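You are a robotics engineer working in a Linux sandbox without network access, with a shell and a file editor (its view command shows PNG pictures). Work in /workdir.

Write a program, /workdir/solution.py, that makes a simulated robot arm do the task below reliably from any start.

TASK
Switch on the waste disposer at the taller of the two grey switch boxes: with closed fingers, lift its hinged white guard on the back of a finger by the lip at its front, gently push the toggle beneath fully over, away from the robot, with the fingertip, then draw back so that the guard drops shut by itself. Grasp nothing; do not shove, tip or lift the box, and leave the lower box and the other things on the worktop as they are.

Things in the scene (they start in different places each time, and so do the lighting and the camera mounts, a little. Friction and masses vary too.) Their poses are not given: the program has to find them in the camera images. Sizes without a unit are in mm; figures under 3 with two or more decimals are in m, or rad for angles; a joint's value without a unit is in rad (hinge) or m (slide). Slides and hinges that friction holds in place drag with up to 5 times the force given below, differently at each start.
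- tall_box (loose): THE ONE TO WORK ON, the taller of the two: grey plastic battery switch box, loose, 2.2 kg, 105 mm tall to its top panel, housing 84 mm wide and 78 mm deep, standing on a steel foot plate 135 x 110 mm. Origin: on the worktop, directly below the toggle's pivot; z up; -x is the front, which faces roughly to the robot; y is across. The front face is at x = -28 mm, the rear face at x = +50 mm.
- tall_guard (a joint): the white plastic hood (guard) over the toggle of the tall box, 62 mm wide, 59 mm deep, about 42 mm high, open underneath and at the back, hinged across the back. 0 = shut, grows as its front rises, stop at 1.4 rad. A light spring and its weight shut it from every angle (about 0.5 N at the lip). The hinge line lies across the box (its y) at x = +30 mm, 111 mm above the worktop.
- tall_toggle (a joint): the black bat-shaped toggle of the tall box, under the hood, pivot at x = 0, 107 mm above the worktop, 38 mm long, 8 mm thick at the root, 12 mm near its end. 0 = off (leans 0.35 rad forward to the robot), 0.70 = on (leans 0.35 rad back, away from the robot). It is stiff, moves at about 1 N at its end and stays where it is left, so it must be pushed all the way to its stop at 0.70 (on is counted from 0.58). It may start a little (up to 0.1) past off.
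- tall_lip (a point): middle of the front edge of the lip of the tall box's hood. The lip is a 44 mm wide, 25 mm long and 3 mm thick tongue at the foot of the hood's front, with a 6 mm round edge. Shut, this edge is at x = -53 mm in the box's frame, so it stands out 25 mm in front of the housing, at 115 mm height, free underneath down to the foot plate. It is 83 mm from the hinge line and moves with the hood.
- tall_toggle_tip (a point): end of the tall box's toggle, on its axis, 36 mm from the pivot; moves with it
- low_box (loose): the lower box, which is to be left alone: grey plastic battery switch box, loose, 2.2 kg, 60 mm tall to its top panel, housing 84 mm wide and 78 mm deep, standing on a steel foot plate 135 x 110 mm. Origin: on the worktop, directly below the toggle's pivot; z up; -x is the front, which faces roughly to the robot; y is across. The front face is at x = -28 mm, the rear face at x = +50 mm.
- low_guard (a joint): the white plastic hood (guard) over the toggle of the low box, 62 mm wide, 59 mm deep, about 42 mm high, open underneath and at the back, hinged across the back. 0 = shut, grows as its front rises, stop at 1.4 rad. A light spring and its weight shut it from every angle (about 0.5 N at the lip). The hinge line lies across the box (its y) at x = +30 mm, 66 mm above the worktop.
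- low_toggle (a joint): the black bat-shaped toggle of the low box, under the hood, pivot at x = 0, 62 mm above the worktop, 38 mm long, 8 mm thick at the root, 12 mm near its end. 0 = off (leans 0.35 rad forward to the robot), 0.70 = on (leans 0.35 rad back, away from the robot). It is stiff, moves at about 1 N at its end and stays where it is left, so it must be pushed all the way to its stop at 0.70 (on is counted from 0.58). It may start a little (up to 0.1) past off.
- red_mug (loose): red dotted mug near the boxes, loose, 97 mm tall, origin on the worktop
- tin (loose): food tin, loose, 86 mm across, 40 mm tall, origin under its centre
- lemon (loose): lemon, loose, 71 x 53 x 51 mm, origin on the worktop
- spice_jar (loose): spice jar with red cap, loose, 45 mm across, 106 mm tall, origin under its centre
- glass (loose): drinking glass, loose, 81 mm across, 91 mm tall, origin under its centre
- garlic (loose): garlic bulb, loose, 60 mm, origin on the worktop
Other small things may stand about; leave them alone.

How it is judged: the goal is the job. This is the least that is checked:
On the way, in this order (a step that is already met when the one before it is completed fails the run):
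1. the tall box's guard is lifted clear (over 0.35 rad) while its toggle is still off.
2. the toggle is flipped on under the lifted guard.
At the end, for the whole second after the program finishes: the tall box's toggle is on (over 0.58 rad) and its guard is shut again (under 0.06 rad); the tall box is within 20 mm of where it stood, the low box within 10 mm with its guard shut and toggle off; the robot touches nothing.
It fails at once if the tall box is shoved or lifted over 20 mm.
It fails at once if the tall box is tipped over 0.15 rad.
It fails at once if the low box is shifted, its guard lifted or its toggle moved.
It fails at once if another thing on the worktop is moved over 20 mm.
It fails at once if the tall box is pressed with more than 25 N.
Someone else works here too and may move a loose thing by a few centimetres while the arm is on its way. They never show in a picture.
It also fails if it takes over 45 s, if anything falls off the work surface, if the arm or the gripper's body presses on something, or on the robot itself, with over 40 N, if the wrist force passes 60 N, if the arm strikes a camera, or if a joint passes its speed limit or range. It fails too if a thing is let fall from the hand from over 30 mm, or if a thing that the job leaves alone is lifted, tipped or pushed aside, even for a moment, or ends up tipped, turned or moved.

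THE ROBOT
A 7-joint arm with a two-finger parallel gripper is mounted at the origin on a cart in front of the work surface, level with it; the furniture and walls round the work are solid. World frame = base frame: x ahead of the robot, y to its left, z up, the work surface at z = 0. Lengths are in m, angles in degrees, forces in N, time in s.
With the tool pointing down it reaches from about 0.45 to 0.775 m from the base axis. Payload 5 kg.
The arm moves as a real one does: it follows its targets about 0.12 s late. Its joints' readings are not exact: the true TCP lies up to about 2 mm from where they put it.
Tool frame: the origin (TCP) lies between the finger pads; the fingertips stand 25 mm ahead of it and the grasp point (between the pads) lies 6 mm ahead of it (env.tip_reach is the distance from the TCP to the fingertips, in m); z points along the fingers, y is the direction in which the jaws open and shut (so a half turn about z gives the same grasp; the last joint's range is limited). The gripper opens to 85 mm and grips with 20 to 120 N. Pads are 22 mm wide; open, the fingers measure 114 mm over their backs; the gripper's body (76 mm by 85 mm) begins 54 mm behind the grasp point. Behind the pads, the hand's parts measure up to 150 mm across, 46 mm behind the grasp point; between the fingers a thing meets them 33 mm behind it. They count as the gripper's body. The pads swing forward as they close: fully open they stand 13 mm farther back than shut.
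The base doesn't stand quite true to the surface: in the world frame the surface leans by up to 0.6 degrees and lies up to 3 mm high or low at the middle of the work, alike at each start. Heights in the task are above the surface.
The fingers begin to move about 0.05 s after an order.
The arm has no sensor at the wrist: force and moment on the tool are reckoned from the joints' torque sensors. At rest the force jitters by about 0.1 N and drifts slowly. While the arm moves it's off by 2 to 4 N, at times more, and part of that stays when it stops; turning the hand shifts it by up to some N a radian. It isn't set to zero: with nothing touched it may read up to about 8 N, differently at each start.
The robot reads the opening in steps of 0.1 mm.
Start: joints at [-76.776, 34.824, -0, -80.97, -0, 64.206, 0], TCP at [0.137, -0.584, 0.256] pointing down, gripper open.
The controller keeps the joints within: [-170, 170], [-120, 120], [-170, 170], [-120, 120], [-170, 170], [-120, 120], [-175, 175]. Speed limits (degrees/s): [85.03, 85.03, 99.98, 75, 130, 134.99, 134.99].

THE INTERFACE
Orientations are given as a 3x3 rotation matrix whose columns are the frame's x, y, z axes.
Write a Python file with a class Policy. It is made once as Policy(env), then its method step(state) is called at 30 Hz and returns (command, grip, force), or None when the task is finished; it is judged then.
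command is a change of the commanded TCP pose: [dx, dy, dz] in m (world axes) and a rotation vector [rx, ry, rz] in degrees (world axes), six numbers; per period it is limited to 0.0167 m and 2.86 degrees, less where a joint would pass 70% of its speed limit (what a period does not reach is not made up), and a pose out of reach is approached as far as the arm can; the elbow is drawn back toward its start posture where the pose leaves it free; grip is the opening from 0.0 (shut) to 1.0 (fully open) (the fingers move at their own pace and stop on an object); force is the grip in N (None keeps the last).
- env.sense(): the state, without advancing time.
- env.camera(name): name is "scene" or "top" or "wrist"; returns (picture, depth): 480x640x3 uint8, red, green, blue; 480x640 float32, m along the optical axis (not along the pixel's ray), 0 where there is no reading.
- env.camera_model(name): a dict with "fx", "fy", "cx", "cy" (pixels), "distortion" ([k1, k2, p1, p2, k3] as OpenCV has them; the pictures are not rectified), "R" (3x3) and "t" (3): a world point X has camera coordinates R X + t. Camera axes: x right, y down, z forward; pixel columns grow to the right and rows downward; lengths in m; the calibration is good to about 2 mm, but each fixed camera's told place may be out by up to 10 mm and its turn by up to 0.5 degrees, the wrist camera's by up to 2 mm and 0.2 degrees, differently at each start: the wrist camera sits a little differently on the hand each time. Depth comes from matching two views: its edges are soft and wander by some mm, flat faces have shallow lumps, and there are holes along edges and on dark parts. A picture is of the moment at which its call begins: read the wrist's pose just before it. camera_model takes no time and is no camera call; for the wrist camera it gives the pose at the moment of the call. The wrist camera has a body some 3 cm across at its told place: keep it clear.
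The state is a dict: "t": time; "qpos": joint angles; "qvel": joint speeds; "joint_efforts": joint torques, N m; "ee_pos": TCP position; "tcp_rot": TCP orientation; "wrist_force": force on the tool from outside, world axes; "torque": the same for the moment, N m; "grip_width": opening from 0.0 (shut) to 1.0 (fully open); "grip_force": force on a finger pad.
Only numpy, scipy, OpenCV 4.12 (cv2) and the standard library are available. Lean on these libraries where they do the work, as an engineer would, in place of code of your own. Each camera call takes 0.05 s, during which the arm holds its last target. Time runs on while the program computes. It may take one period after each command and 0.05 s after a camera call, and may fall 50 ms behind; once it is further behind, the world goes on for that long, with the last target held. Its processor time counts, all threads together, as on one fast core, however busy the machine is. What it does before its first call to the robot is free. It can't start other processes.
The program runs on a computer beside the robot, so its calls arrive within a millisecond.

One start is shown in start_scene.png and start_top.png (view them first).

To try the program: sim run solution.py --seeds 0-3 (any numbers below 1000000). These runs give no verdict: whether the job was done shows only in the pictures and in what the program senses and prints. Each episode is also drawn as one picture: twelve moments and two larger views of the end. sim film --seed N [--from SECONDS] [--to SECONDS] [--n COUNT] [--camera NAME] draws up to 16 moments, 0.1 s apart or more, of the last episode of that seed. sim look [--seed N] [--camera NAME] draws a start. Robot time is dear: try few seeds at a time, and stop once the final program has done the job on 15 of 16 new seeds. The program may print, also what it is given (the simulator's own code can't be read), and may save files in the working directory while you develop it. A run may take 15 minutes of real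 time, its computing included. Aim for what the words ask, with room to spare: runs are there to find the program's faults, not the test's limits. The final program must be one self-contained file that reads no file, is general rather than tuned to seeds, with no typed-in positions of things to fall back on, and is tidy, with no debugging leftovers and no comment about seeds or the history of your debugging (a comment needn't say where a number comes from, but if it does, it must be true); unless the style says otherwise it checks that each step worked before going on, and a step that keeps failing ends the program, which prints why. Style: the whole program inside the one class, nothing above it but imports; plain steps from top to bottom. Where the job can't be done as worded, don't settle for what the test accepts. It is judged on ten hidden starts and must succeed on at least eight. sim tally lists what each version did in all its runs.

View /workdir/start_scene.png

View /workdir/start_top.png

```bash
cd /workdir; ls -la; sim --help; sim run --help; sim film --help; sim look --help; nproc; python3 -V
```

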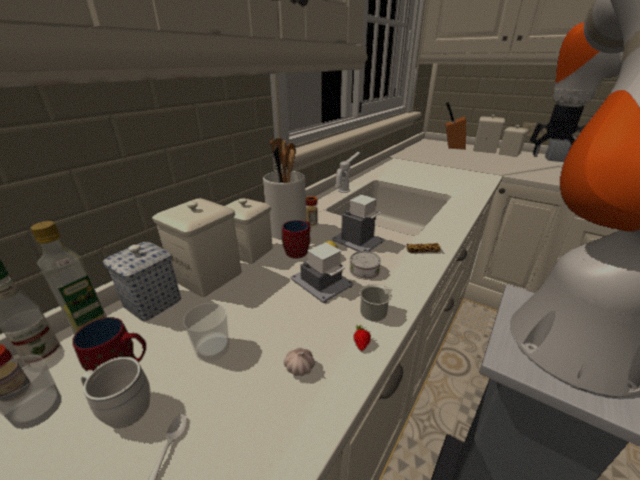

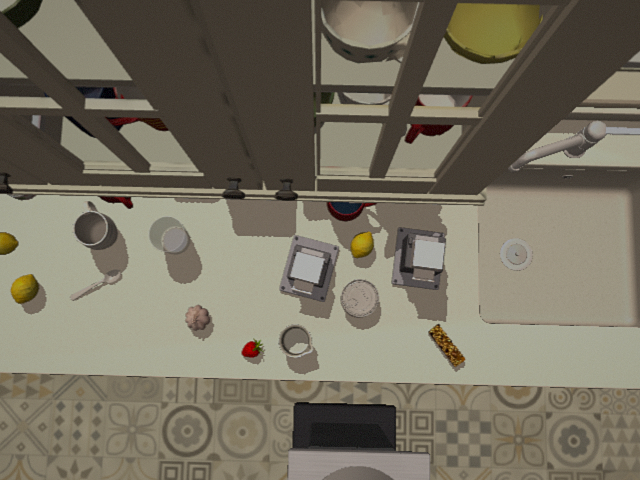

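```text
total 968
drwxr-xr-x  3 agent agent   4096 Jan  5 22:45 .
drwxr-xr-x 23 root  root    4096 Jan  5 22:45 ..
drwxr-xr-x  2 agent agent   4096 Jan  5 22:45 pics
-rw-r--r--  1 agent agent 507676 Jan  1  1970 start_scene.png
-rw-r--r--  1 agent agent 468078 Jan  1  1970 start_top.png
usage: sim [-h] {run,look,film,tally} ...

positional arguments:
  {run,look,film,tally}

options:
  -h, --help            show this help message and exit
usage: sim run [-h] [--seeds SEEDS] [--film] program

positional arguments:
  program

options:
  -h, --help     show this help message and exit
  --seeds SEEDS
  --film
usage: sim film [-h] [--seed SEED] [--from START] [--to STOP] [--n N]
                [--camera CAMERA]

options:
  -h, --help       show this help message and exit
  --seed SEED
  --from START
  --to STOP
  --n N
  --camera CAMERA
usage: sim look [-h] [--seed SEED] [--camera CAMERA]

options:
  -h, --help       show this help message and exit
  --seed SEED
  --camera CAMERA
4
Python 3.13.15
```

```bash
cd /workdir; mkdir -p d; cat > probe.py <<'E'
import numpy as np, pickle, time
class Policy:
    def __init__(s, env):
        s.env=env
    def step(s, st):
        e=s.env
        d={'st':st}
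        for n in ('scene','top','wrist'):
            d[n]=(e.camera_model(n),)+tuple(e.camera(n))
        import glob
        k=len(glob.glob('d/p*.pkl'))
        pickle.dump(d,open(f'd/p{k}.pkl','wb'))
        if k==0:
            print(st, e.tip_reach)
            for n in ('scene','top','wrist'): print(n,d[n][0])
        return None
E
sim run probe.py --seeds 0-7; ls d pics; python3 -c "import matplotlib; print(1)"
```

```text
seed 0: ran (1.45 s)
  peaks (forces smoothed over 0.04 s; joint_speed as a share of its limit): {'wrist_N': 0.03, 'joint_speed': 0.0}
seed 1: ran (1.45 s)
  peaks (forces smoothed over 0.04 s; joint_speed as a share of its limit): {'wrist_N': 0.03, 'joint_speed': 0.0}
  printed:
    {'t': 0.0, 'qpos': array([-7.67762370e+01,  3.48246576e+01,  1.04165776e-04, -8.09707888e+01,
            1.63430696e-04,  6.42059174e+01, -2.45917743e-04]), 'qvel': array([-0.13590752, -0.00780441,  0.16890702,  0.11818234,  0.08059385,
            0.09488032,  0.06575417]), 'joint_efforts': array([ 1.24488746e+00, -5.92203655e+01,  3.95179364e-01,  2.31285380e+01,
           -4.60713587e-01,  5.14182960e-01,  2.68430773e-02]), 'ee_pos': array([ 0.13725053, -0.58407344,  0.25631566]), 'tcp_rot': array([[ 2.28759058e-01, -9.73483073e-01, -1.93436331e-06],
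           [-9.73483073e-01, -2.28759058e-01,  2.39971413e-05],
           [-2.38033140e-05, -3.60649350e-06, -1.00000000e+00]]), 'wrist_force': array([-0.26011475, -3.99282498, -1.07887601]), 'torque': array([-0.00559859, -0.01342289,  0.00298783]), 'grip_force': 0.0, 'grip_width': 0.9999063231850116} 0.025
    scene {'fx': 318.4907571888984, 'fy': 318.4907571888984, 'cx': 319.783164685038, 'cy': 238.46485182471312, 'distortion': array([-0.00555136,  0.        ,  0.        ,  0.        ,  0.        ]), 'R': array([[-0.81155829, -0.58425725,  0.00407591],
           [-0.28983101,  0.39651082, -0.87107815],
           [ 0.50731758, -0.70811202, -0.49112751]]), 't': array([0.57326105, 0.22148092, 0.64824502])}
    top {'fx': 603.2471540689282, 'fy': 603.2471540689282, 'cx': 316.80558217232556, 'cy': 250.55558948715748, 'distortion': array([-0.00532079,  0.        ,  0.        ,  0.        ,  0.        ]), 'R': array([[-0.01896615, -0.99979665,  0.00685137],
           [-0.99189407,  0.01795421, -0.12579269],
           [ 0.1256441 , -0.00918163, -0.99203289]]), 't': array([0.10709681, 0.58657664, 1.33770306])}
    wrist {'fx': 432.47515595806516, 'fy': 432.47515595806516, 'cx': 317.150627414545, 'cy': 244.347261687423, 'distortion': array([-0.09825799,  0.        ,  0.        ,  0.        ,  0.        ]), 'R': array([[-0.97342062, -0.22901932, -0.00156452],
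           [-0.22124636,  0.93857341,  0.26482069],
           [-0.05918064,  0.25812806, -0.9642964 ]]), 't': array([-0.02052863,  0.54321191,  0.53644964])}
seed 2: ran (1.45 s)
  peaks (forces smoothed over 0.04 s; joint_speed as a share of its limit): {'wrist_N': 0.03, 'joint_speed': 0.0}
seed 3: ran (1.45 s)
  peaks (forces smoothed over 0.04 s; joint_speed as a share of its limit): {'wrist_N': 0.03, 'joint_speed': 0.0}
seed 4: ran (1.45 s)
  peaks (forces smoothed over 0.04 s; joint_speed as a share of its limit): {'wrist_N': 0.03, 'joint_speed': 0.0}
seed 5: ran (1.45 s)
  peaks (forces smoothed over 0.04 s; joint_speed as a share of its limit): {'wrist_N': 0.03, 'joint_speed': 0.0}
seed 6: ran (1.45 s)
  peaks (forces smoothed over 0.04 s; joint_speed as a share of its limit): {'wrist_N': 0.03, 'joint_speed': 0.0}
seed 7: ran (1.45 s)
  peaks (forces smoothed over 0.04 s; joint_speed as a share of its limit): {'wrist_N': 0.03, 'joint_speed': 0.0}
8 run
d:
p0.pkl
p1.pkl
p2.pkl
p3.pkl
p4.pkl
p5.pkl
p6.pkl
p7.pkl

pics:
Traceback (most recent call last):
  File "<string>", line 1, in <module>
    import matplotlib; print(1)
    ^^^^^^^^^^^^^^^^^
ModuleNotFoundError: No module named 'matplotlib'
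```

```bash
cd /workdir; cat > v.py <<'E'
import numpy as np, pickle, cv2
def cloud(m,dep):
    v,u=np.mgrid[:480,:640]
    K=np.array([[m['fx'],0,m['cx']],[0,m['fy'],m['cy']],[0,0,1]])
    n=cv2.undistortPoints(np.stack([u,v],-1).reshape(-1,1,2).astype(np.float32),K,m['distortion']).reshape(480,640,2)
    P=np.dstack([n*dep[...,None],dep])
    return (P-m['t'])@m['R']
if __name__=='__main__':
    ims=[];hs=[]
    for k in range(8):
        d=pickle.load(open(f'd/p{k}.pkl','rb'))
        m,im,dep=d['top']
        P=cloud(m,dep)
        h=cv2.applyColorMap(np.clip(P[...,2]/0.18*255,0,255).astype(np.uint8),cv2.COLORMAP_TURBO); h[dep==0]=0
        ims.append(np.hstack([im[160:400,130:530,::-1],h[160:400,130:530]]))
        st=d['st']; m=d['wrist'][0]
        print(st['tcp_rot'].T@(-m['R'].T@m['t']-st['ee_pos']), (m['R']@st['tcp_rot']).round(3).tolist())
        print([(-d[n][0]['R'].T@d[n][0]['t']).round(3) for n in ('top','scene')])
    cv2.imwrite('d/a.png',np.hstack([np.vstack(ims[:4]),np.vstack(ims[4:])]))
E
python3 v.py
```

View /workdir/d/a.png

```text
[ 0.065901    0.0209332  -0.11709657] [[0.0, 1.0, 0.002], [-0.964, 0.001, -0.265], [-0.265, -0.001, 0.964]]
[array([0.416, 0.109, 1.4  ]), array([0.201, 0.706, 0.509])]
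[ 0.06589671  0.02094562 -0.11709568] [[0.0, 1.0, 0.002], [-0.964, 0.001, -0.265], [-0.265, -0.001, 0.964]]
[array([0.406, 0.1  , 1.434]), array([0.177, 0.69 , 0.515])]
[ 0.06589718  0.02093597 -0.11709129] [[0.0, 1.0, 0.002], [-0.964, 0.001, -0.265], [-0.265, -0.001, 0.964]]
[array([0.421, 0.099, 1.428]), array([0.188, 0.702, 0.519])]
[ 0.06589354  0.02093346 -0.11708283] [[0.0, 1.0, 0.002], [-0.964, 0.001, -0.265], [-0.265, -0.001, 0.964]]
[array([0.421, 0.118, 1.408]), array([0.183, 0.687, 0.51 ])]
[ 0.06589803  0.02094033 -0.1170932 ] [[0.0, 1.0, 0.002], [-0.964, 0.001, -0.265], [-0.265, -0.001, 0.964]]
[array([0.395, 0.106, 1.426]), array([0.191, 0.717, 0.51 ])]
[ 0.06589479  0.02093707 -0.11708935] [[0.0, 1.0, 0.002], [-0.964, 0.001, -0.265], [-0.265, -0.001, 0.964]]
[array([0.419, 0.106, 1.395]), array([0.194, 0.712, 0.534])]
[ 0.06590112  0.02092437 -0.11708645] [[0.0, 1.0, 0.002], [-0.964, 0.001, -0.265], [-0.265, -0.001, 0.964]]
[array([0.401, 0.088, 1.43 ]), array([0.202, 0.718, 0.535])]
[ 0.06590393  0.02092567 -0.11710094] [[0.0, 1.0, 0.002], [-0.964, 0.001, -0.265], [-0.265, -0.001, 0.964]]
[array([0.416, 0.116, 1.398]), array([0.168, 0.697, 0.505])]
```

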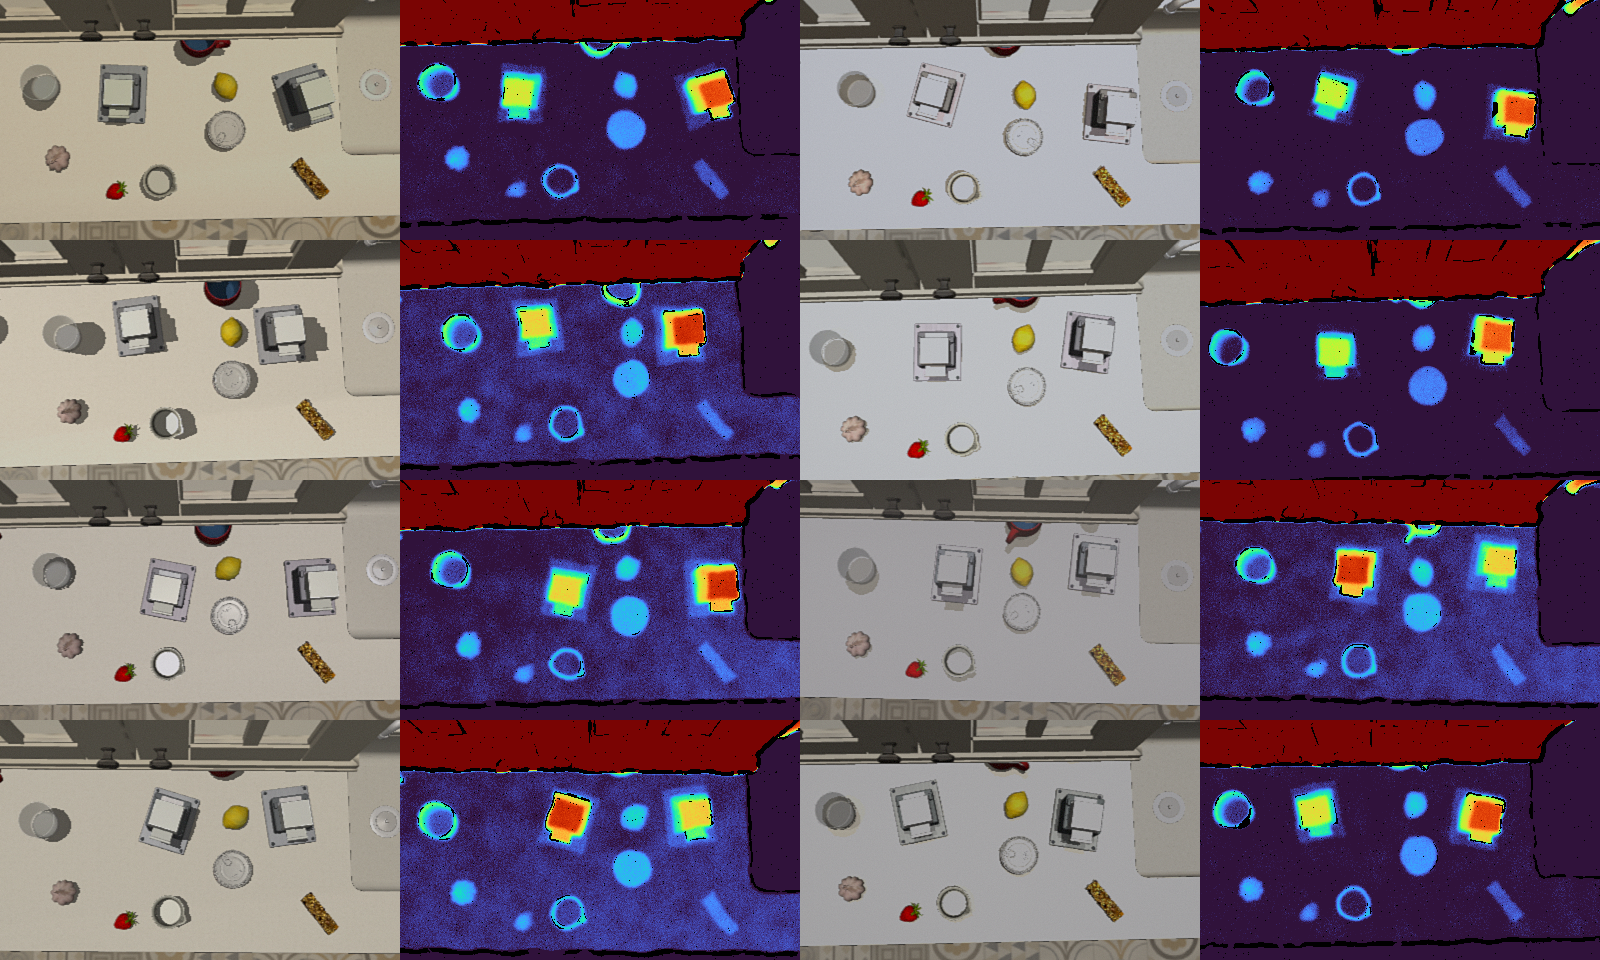

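```bash
cd /workdir; cat > v2.py <<'E'
from v import *
from scipy import ndimage as ni
for k in range(8):
    d=pickle.load(open(f'd/p{k}.pkl','rb'))
    m,im,dep=d['top']; P=cloud(m,dep)
    ok=(dep>0)&(P[...,0]>.35)&(P[...,0]<.8)&(abs(P[...,1])<.45)
    z0=np.median(P[ok&(abs(P[...,2])<.02),2])
    h=P[...,2]-z0
    l,n=ni.label(ok&(h>.135)&(h<.17))
    for i in range(1,n+1):
        if (l==i).sum()>200: print(k,z0.round(4),(l==i).sum(),np.median(P[l==i],0).round(3),np.median(h[l==i]).round(4))
    c=P[(dep>0)&(P[...,2]>.3)&(abs(P[...,1])<.4)&(P[...,0]>.3)]
    print('  cab',np.percentile(c,[.5,50],axis=0).round(3).tolist(), 'edge', np.percentile(P[(dep>0)&(abs(h)<.01)&(P[...,0]>.25),0],.5).round(3), 'front max h', h[ok&(P[...,0]<.48)].max().round(3))
m,im,dep=d['scene']; P=cloud(m,dep)[dep>0]
img=np.zeros((800,1400,3),np.uint8)
s=(abs(P[:,1])<.5)
for p,c in zip(P[s],im[dep>0][s]):
    cv2.circle(img,(int(p[0]*600+50),int(700-p[2]*600)),1,(c[::-1]*1.5).tolist(),-1)
img[:700,700:]=cv2.resize(im[180:320,280:420,::-1],None,fx=5,fy=5,interpolation=cv2.INTER_CUBIC)
cv2.imwrite('d/a.png',img)
cv2.imwrite('d/b.png',d['wrist'][1][...,::-1])
E
python3 v2.py
```

View /workdir/d/a.png

View /workdir/d/b.png

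```text
0 -0.0026 698 [ 0.566 -0.172  0.148] 0.1503
  cab [[0.603, -0.11, 0.529], [0.616, 0.126, 0.849]] edge 0.304 front max h 0.056
1 0.0057 785 [ 0.592 -0.12   0.158] 0.1519
  cab [[0.616, -0.12, 0.541], [0.627, 0.123, 0.861]] edge 0.318 front max h 0.056
2 0.0048 749 [ 0.556 -0.193  0.158] 0.1533
  cab [[0.611, -0.12, 0.539], [0.624, 0.116, 0.865]] edge 0.31 front max h 0.053
3 0.0073 784 [0.6   0.153 0.158] 0.1502
  cab [[0.615, -0.117, 0.539], [0.628, 0.12, 0.861]] edge 0.315 front max h 0.058
4 -0.0064 741 [ 0.551 -0.189  0.146] 0.1529
  cab [[0.609, -0.118, 0.53], [0.622, 0.122, 0.849]] edge 0.308 front max h 0.055
5 -0.009 767 [ 0.59  -0.141  0.142] 0.1514
  cab [[0.602, -0.115, 0.527], [0.618, 0.12, 0.857]] edge 0.3 front max h 0.058
6 0.0062 740 [0.586 0.158 0.156] 0.1501
  cab [[0.606, -0.119, 0.539], [0.619, 0.112, 0.859]] edge 0.31 front max h 0.054
7 -0.0022 775 [ 0.574 -0.131  0.15 ] 0.1523
  cab [[0.607, -0.12, 0.535], [0.618, 0.12, 0.855]] edge 0.314 front max h 0.053
```

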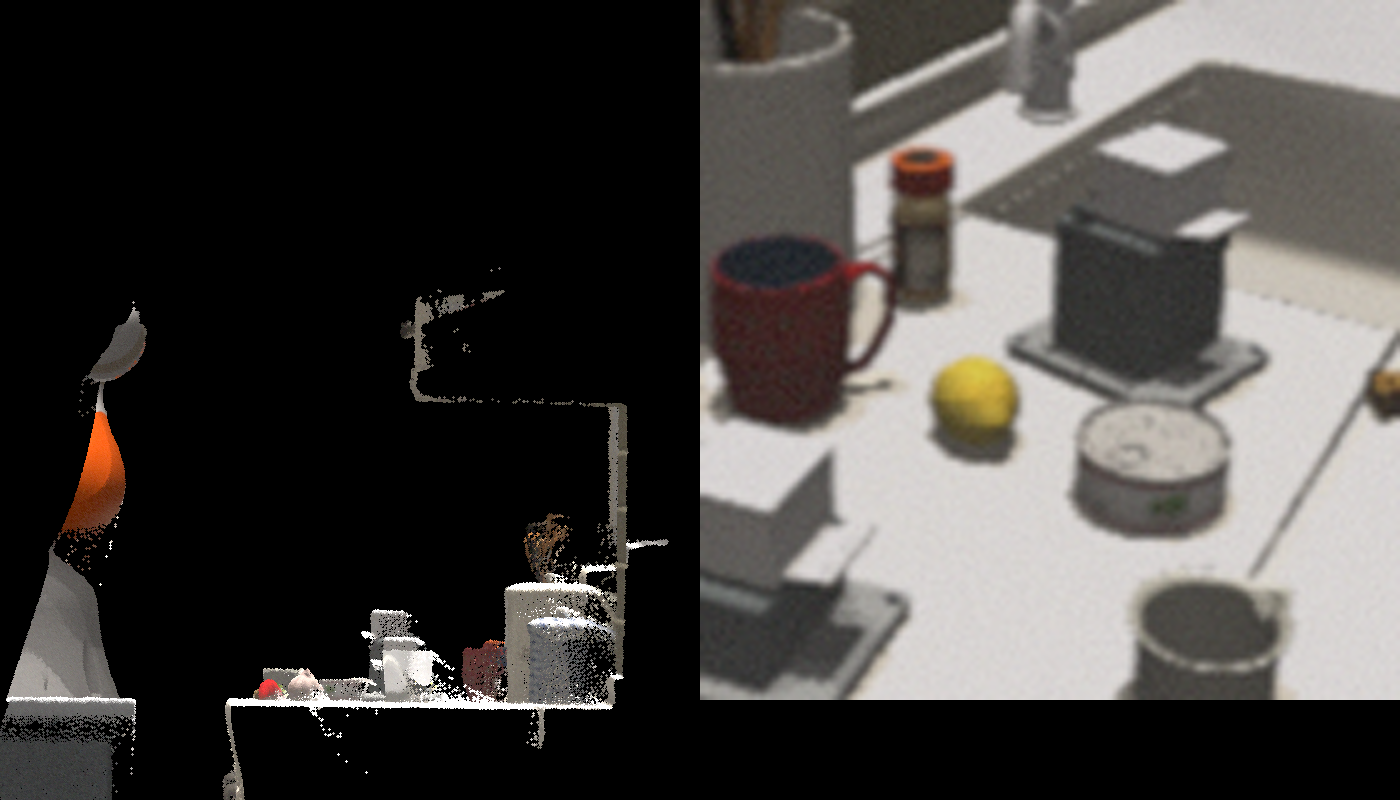

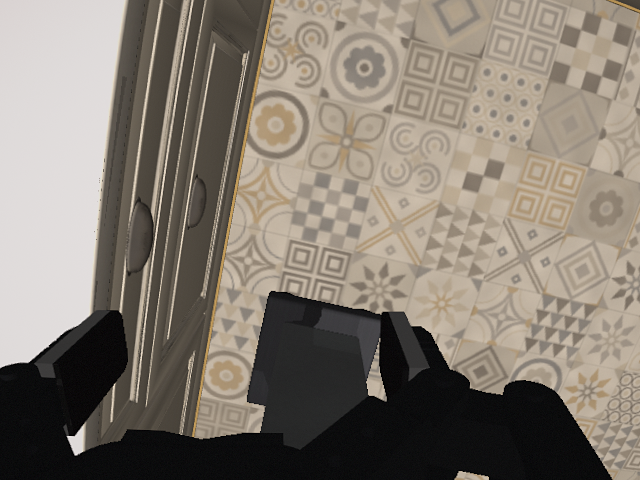

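```bash
cd /workdir; cat > probe2.py <<'E'
import numpy as np, pickle, cv2
from scipy import ndimage
from scipy.spatial.transform import Rotation as Rot
class Policy:
    def __init__(s, env):
        s.env=env; s.st=env.sense(); s.p=s.st['ee_pos'].copy(); s.R=Rot.from_matrix(s.st['tcp_rot']); s.g=s.run(); s.log=[]; s.pics=[]
    def step(s, st):
        s.st=st; s.log.append((st,s.p.copy()))
        t=next(s.g,None)
        if t is None:
            pickle.dump((s.log,s.pics,s.box),open('d/q%s.pkl'%s.id,'wb')); return None
        p,R=t; c=np.r_[p-s.p,(R*s.R.inv()).as_rotvec(degrees=True)]; s.p,s.R=p,R
        return c,0.,20.
    def cloud(s,n):
        m=s.env.camera_model(n); st=s.env.sense(); im,dep=s.env.camera(n); s.pics.append((n,m,im,dep,st))
        v,u=np.mgrid[:480:2,:640:2]; dep=dep[::2,::2]
        K=np.array([[m['fx'],0,m['cx']],[0,m['fy'],m['cy']],[0,0,1]])
        n=cv2.undistortPoints(np.stack([u,v],-1).reshape(-1,1,2).astype(np.float32),K,m['distortion']).reshape(240,320,2)
        return (np.dstack([n*dep[...,None],dep])-m['t'])@m['R']
    def hold(s,n):
        for i in range(n): yield s.p,s.R
    def run(s):
        P=s.cloud('top'); ok=(P[...,0]>.35)&(P[...,0]<.7)&(abs(P[...,1])<.45)
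        h=P[...,2]-np.median(P[ok&(abs(P[...,2])<.02),2])
        l,n=ndimage.label(ok&(h>.138)&(h<.17)); i=np.bincount(l[l>0]).argmax()
        c,sz,a=cv2.minAreaRect(P[l==i][:,:2].astype(np.float32)); yaw=np.radians((a+45)%90-45)
        s.id='%d_%d'%(c[0]*1000,c[1]*1000); s.box=(c,yaw)
        B=Rot.from_euler('z',yaw); o=np.r_[c,0]
        side=1 if c[1]<0 else -1
        pre=o+B.apply([-.075,-side*.01,.1]); pit=np.radians(22)
        for rel in range(25,80):
            az=yaw+side*np.radians(rel); z=np.array([np.cos(az)*np.cos(pit),np.sin(az)*np.cos(pit),-np.sin(pit)])
            if np.linalg.norm(pre+[0,0,.06]-.3*z-[0,0,.36])>.42: break
        print(s.id,np.degrees(yaw),rel)
        x0=s.R.as_matrix()[:,0]; tw=az-side*1.5*np.pi-np.arctan2(x0[1],x0[0])
        tilt=np.array([np.sin(az),-np.cos(az),0])*(np.pi/2-pit)
        R0=s.R; w0=s.p+[0,0,.275]; w1=pre+[0,0,.075]-.3*z
        cyl=lambda w:np.array([np.hypot(w[0],w[1]),np.arctan2(w[1],w[0]),w[2]])
        N=int(max(120,np.degrees(np.hypot(tw,1.2))/2.7*1.6))
        for i in range(1,N+1):
            u=(1-np.cos(np.pi*i/N))/2
            R=Rot.from_rotvec(tilt*u)*Rot.from_euler('z',tw*u)*R0
            r,b,hh=cyl(w0)*(1-u)+cyl(w1)*u
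            yield np.array([r*np.cos(b),r*np.sin(b),hh])+R.apply([0,0,.275]),R
            if i%15==0: print(s.st['qpos'].round(),s.st['ee_pos'].round(3))
        yield from s.hold(15)
        print(s.st['t'],s.st['qpos'].round(),s.st['ee_pos']-s.p,(Rot.from_matrix(s.st['tcp_rot'])*s.R.inv()).as_rotvec(degrees=True))
        s.cloud('wrist');s.cloud('scene');s.cloud('top')
        p0=s.p
        for i in range(1,41): yield p0-[0,0,.075*(1-np.cos(np.pi*i/40))/2],s.R
        yield from s.hold(15)
        s.cloud('wrist');s.cloud('scene');s.cloud('top')
E
sim run probe2.py --seeds 2-4; ls pics d
```

```text
seed 2: ran (7.98 s)
  peaks (forces smoothed over 0.04 s; joint_speed as a share of its limit): {'wrist_N': 0.41, 'joint_speed': 0.35}
  printed:
    595_-120 -1.4229507446289062 37
    [-76.  35.  -0. -82.   2.  64.   4.] [ 0.15  -0.573  0.251]
    [-73.  34.   0. -87.   8.  62.  18.] [ 0.2  -0.53  0.23]
    [-69.  34.   2. -94.  20.  58.  40.] [ 0.276 -0.459  0.204]
    [ -66.   34.    5. -102.   35.   54.   64.] [ 0.357 -0.372  0.184]
    [ -64.   37.   11. -109.   53.   51.   83.] [ 0.425 -0.284  0.176]
    [ -63.   40.   16. -114.   69.   50.   98.] [ 0.47  -0.211  0.177]
    [ -63.   44.   20. -117.   80.   51.  106.] [ 0.494 -0.163  0.181]
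    [ -63.   46.   22. -118.   84.   52.  110.] [ 0.502 -0.143  0.184]
    4.55 [ -63.   46.   22. -118.   84.   52.  110.] [-7.24524273e-06 -1.06615047e-05  7.58842735e-06] [-0.00012311 -0.00012445  0.0007944 ]
seed 3: ran (7.98 s)
  peaks (forces smoothed over 0.04 s; joint_speed as a share of its limit): {'wrist_N': 0.41, 'joint_speed': 0.34}
  printed:
    558_-194 4.857190132141113 25
    [-76.  35.  -0. -82.   2.  64.   4.] [ 0.148 -0.575  0.251]
    [-74.  34.   0. -87.   9.  61.  17.] [ 0.191 -0.539  0.23 ]
    [-72.  34.   1. -93.  21.  58.  38.] [ 0.256 -0.48   0.204]
    [ -70.   35.    5. -101.   36.   54.   61.] [ 0.328 -0.408  0.184]
    [ -70.   37.    9. -107.   52.   52.   81.] [ 0.39  -0.337  0.176]
    [ -70.   41.   14. -112.   67.   53.   97.] [ 0.433 -0.279  0.177]
    [ -71.   44.   18. -115.   76.   54.  108.] [ 0.456 -0.24   0.181]
    [ -71.   46.   19. -116.   79.   56.  113.] [ 0.464 -0.224  0.184]
    4.55 [ -71.   46.   19. -116.   79.   56.  113.] [-2.96631294e-06  9.99073080e-07  4.85859623e-06] [ 0.00046157 -0.00146504  0.00088201]
seed 4: ran (7.98 s)
  peaks (forces smoothed over 0.04 s; joint_speed as a share of its limit): {'wrist_N': 0.4, 'joint_speed': 0.35}
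  printed:
    591_-144 -10.080917358398438 44
    [-76.  35.  -0. -82.   2.  64.   4.] [ 0.15  -0.573  0.251]
    [-73.  34.   0. -87.   9.  62.  18.] [ 0.199 -0.532  0.23 ]
    [-70.  34.   2. -94.  20.  58.  40.] [ 0.273 -0.462  0.204]
    [ -67.   34.    5. -102.   36.   53.   63.] [ 0.353 -0.377  0.184]
    [ -65.   37.   11. -109.   53.   50.   83.] [ 0.421 -0.292  0.176]
    [ -65.   40.   16. -114.   70.   50.   97.] [ 0.466 -0.221  0.177]
    [ -65.   44.   20. -117.   80.   51.  106.] [ 0.489 -0.174  0.181]
    [ -65.   45.   22. -119.   84.   52.  110.] [ 0.497 -0.155  0.184]
    4.55 [ -65.   46.   22. -119.   85.   52.  110.] [-7.18076648e-06 -7.57856821e-06  2.64792529e-06] [ 0.00134067  0.00017051 -0.00169713]
seed 2 drawn, picture: /workdir/pics/film_11_2.png
seed 3 drawn, picture: /workdir/pics/film_11_3.png
seed 4 drawn, picture: /workdir/pics/film_11_4.png
3 run
d:
a.png
b.png
p0.pkl
p1.pkl
p2.pkl
p3.pkl
p4.pkl
p5.pkl
p6.pkl
p7.pkl
q558_-194.pkl
q591_-144.pkl
q595_-120.pkl

pics:
film_11_2.png
film_11_3.png
film_11_4.png
```

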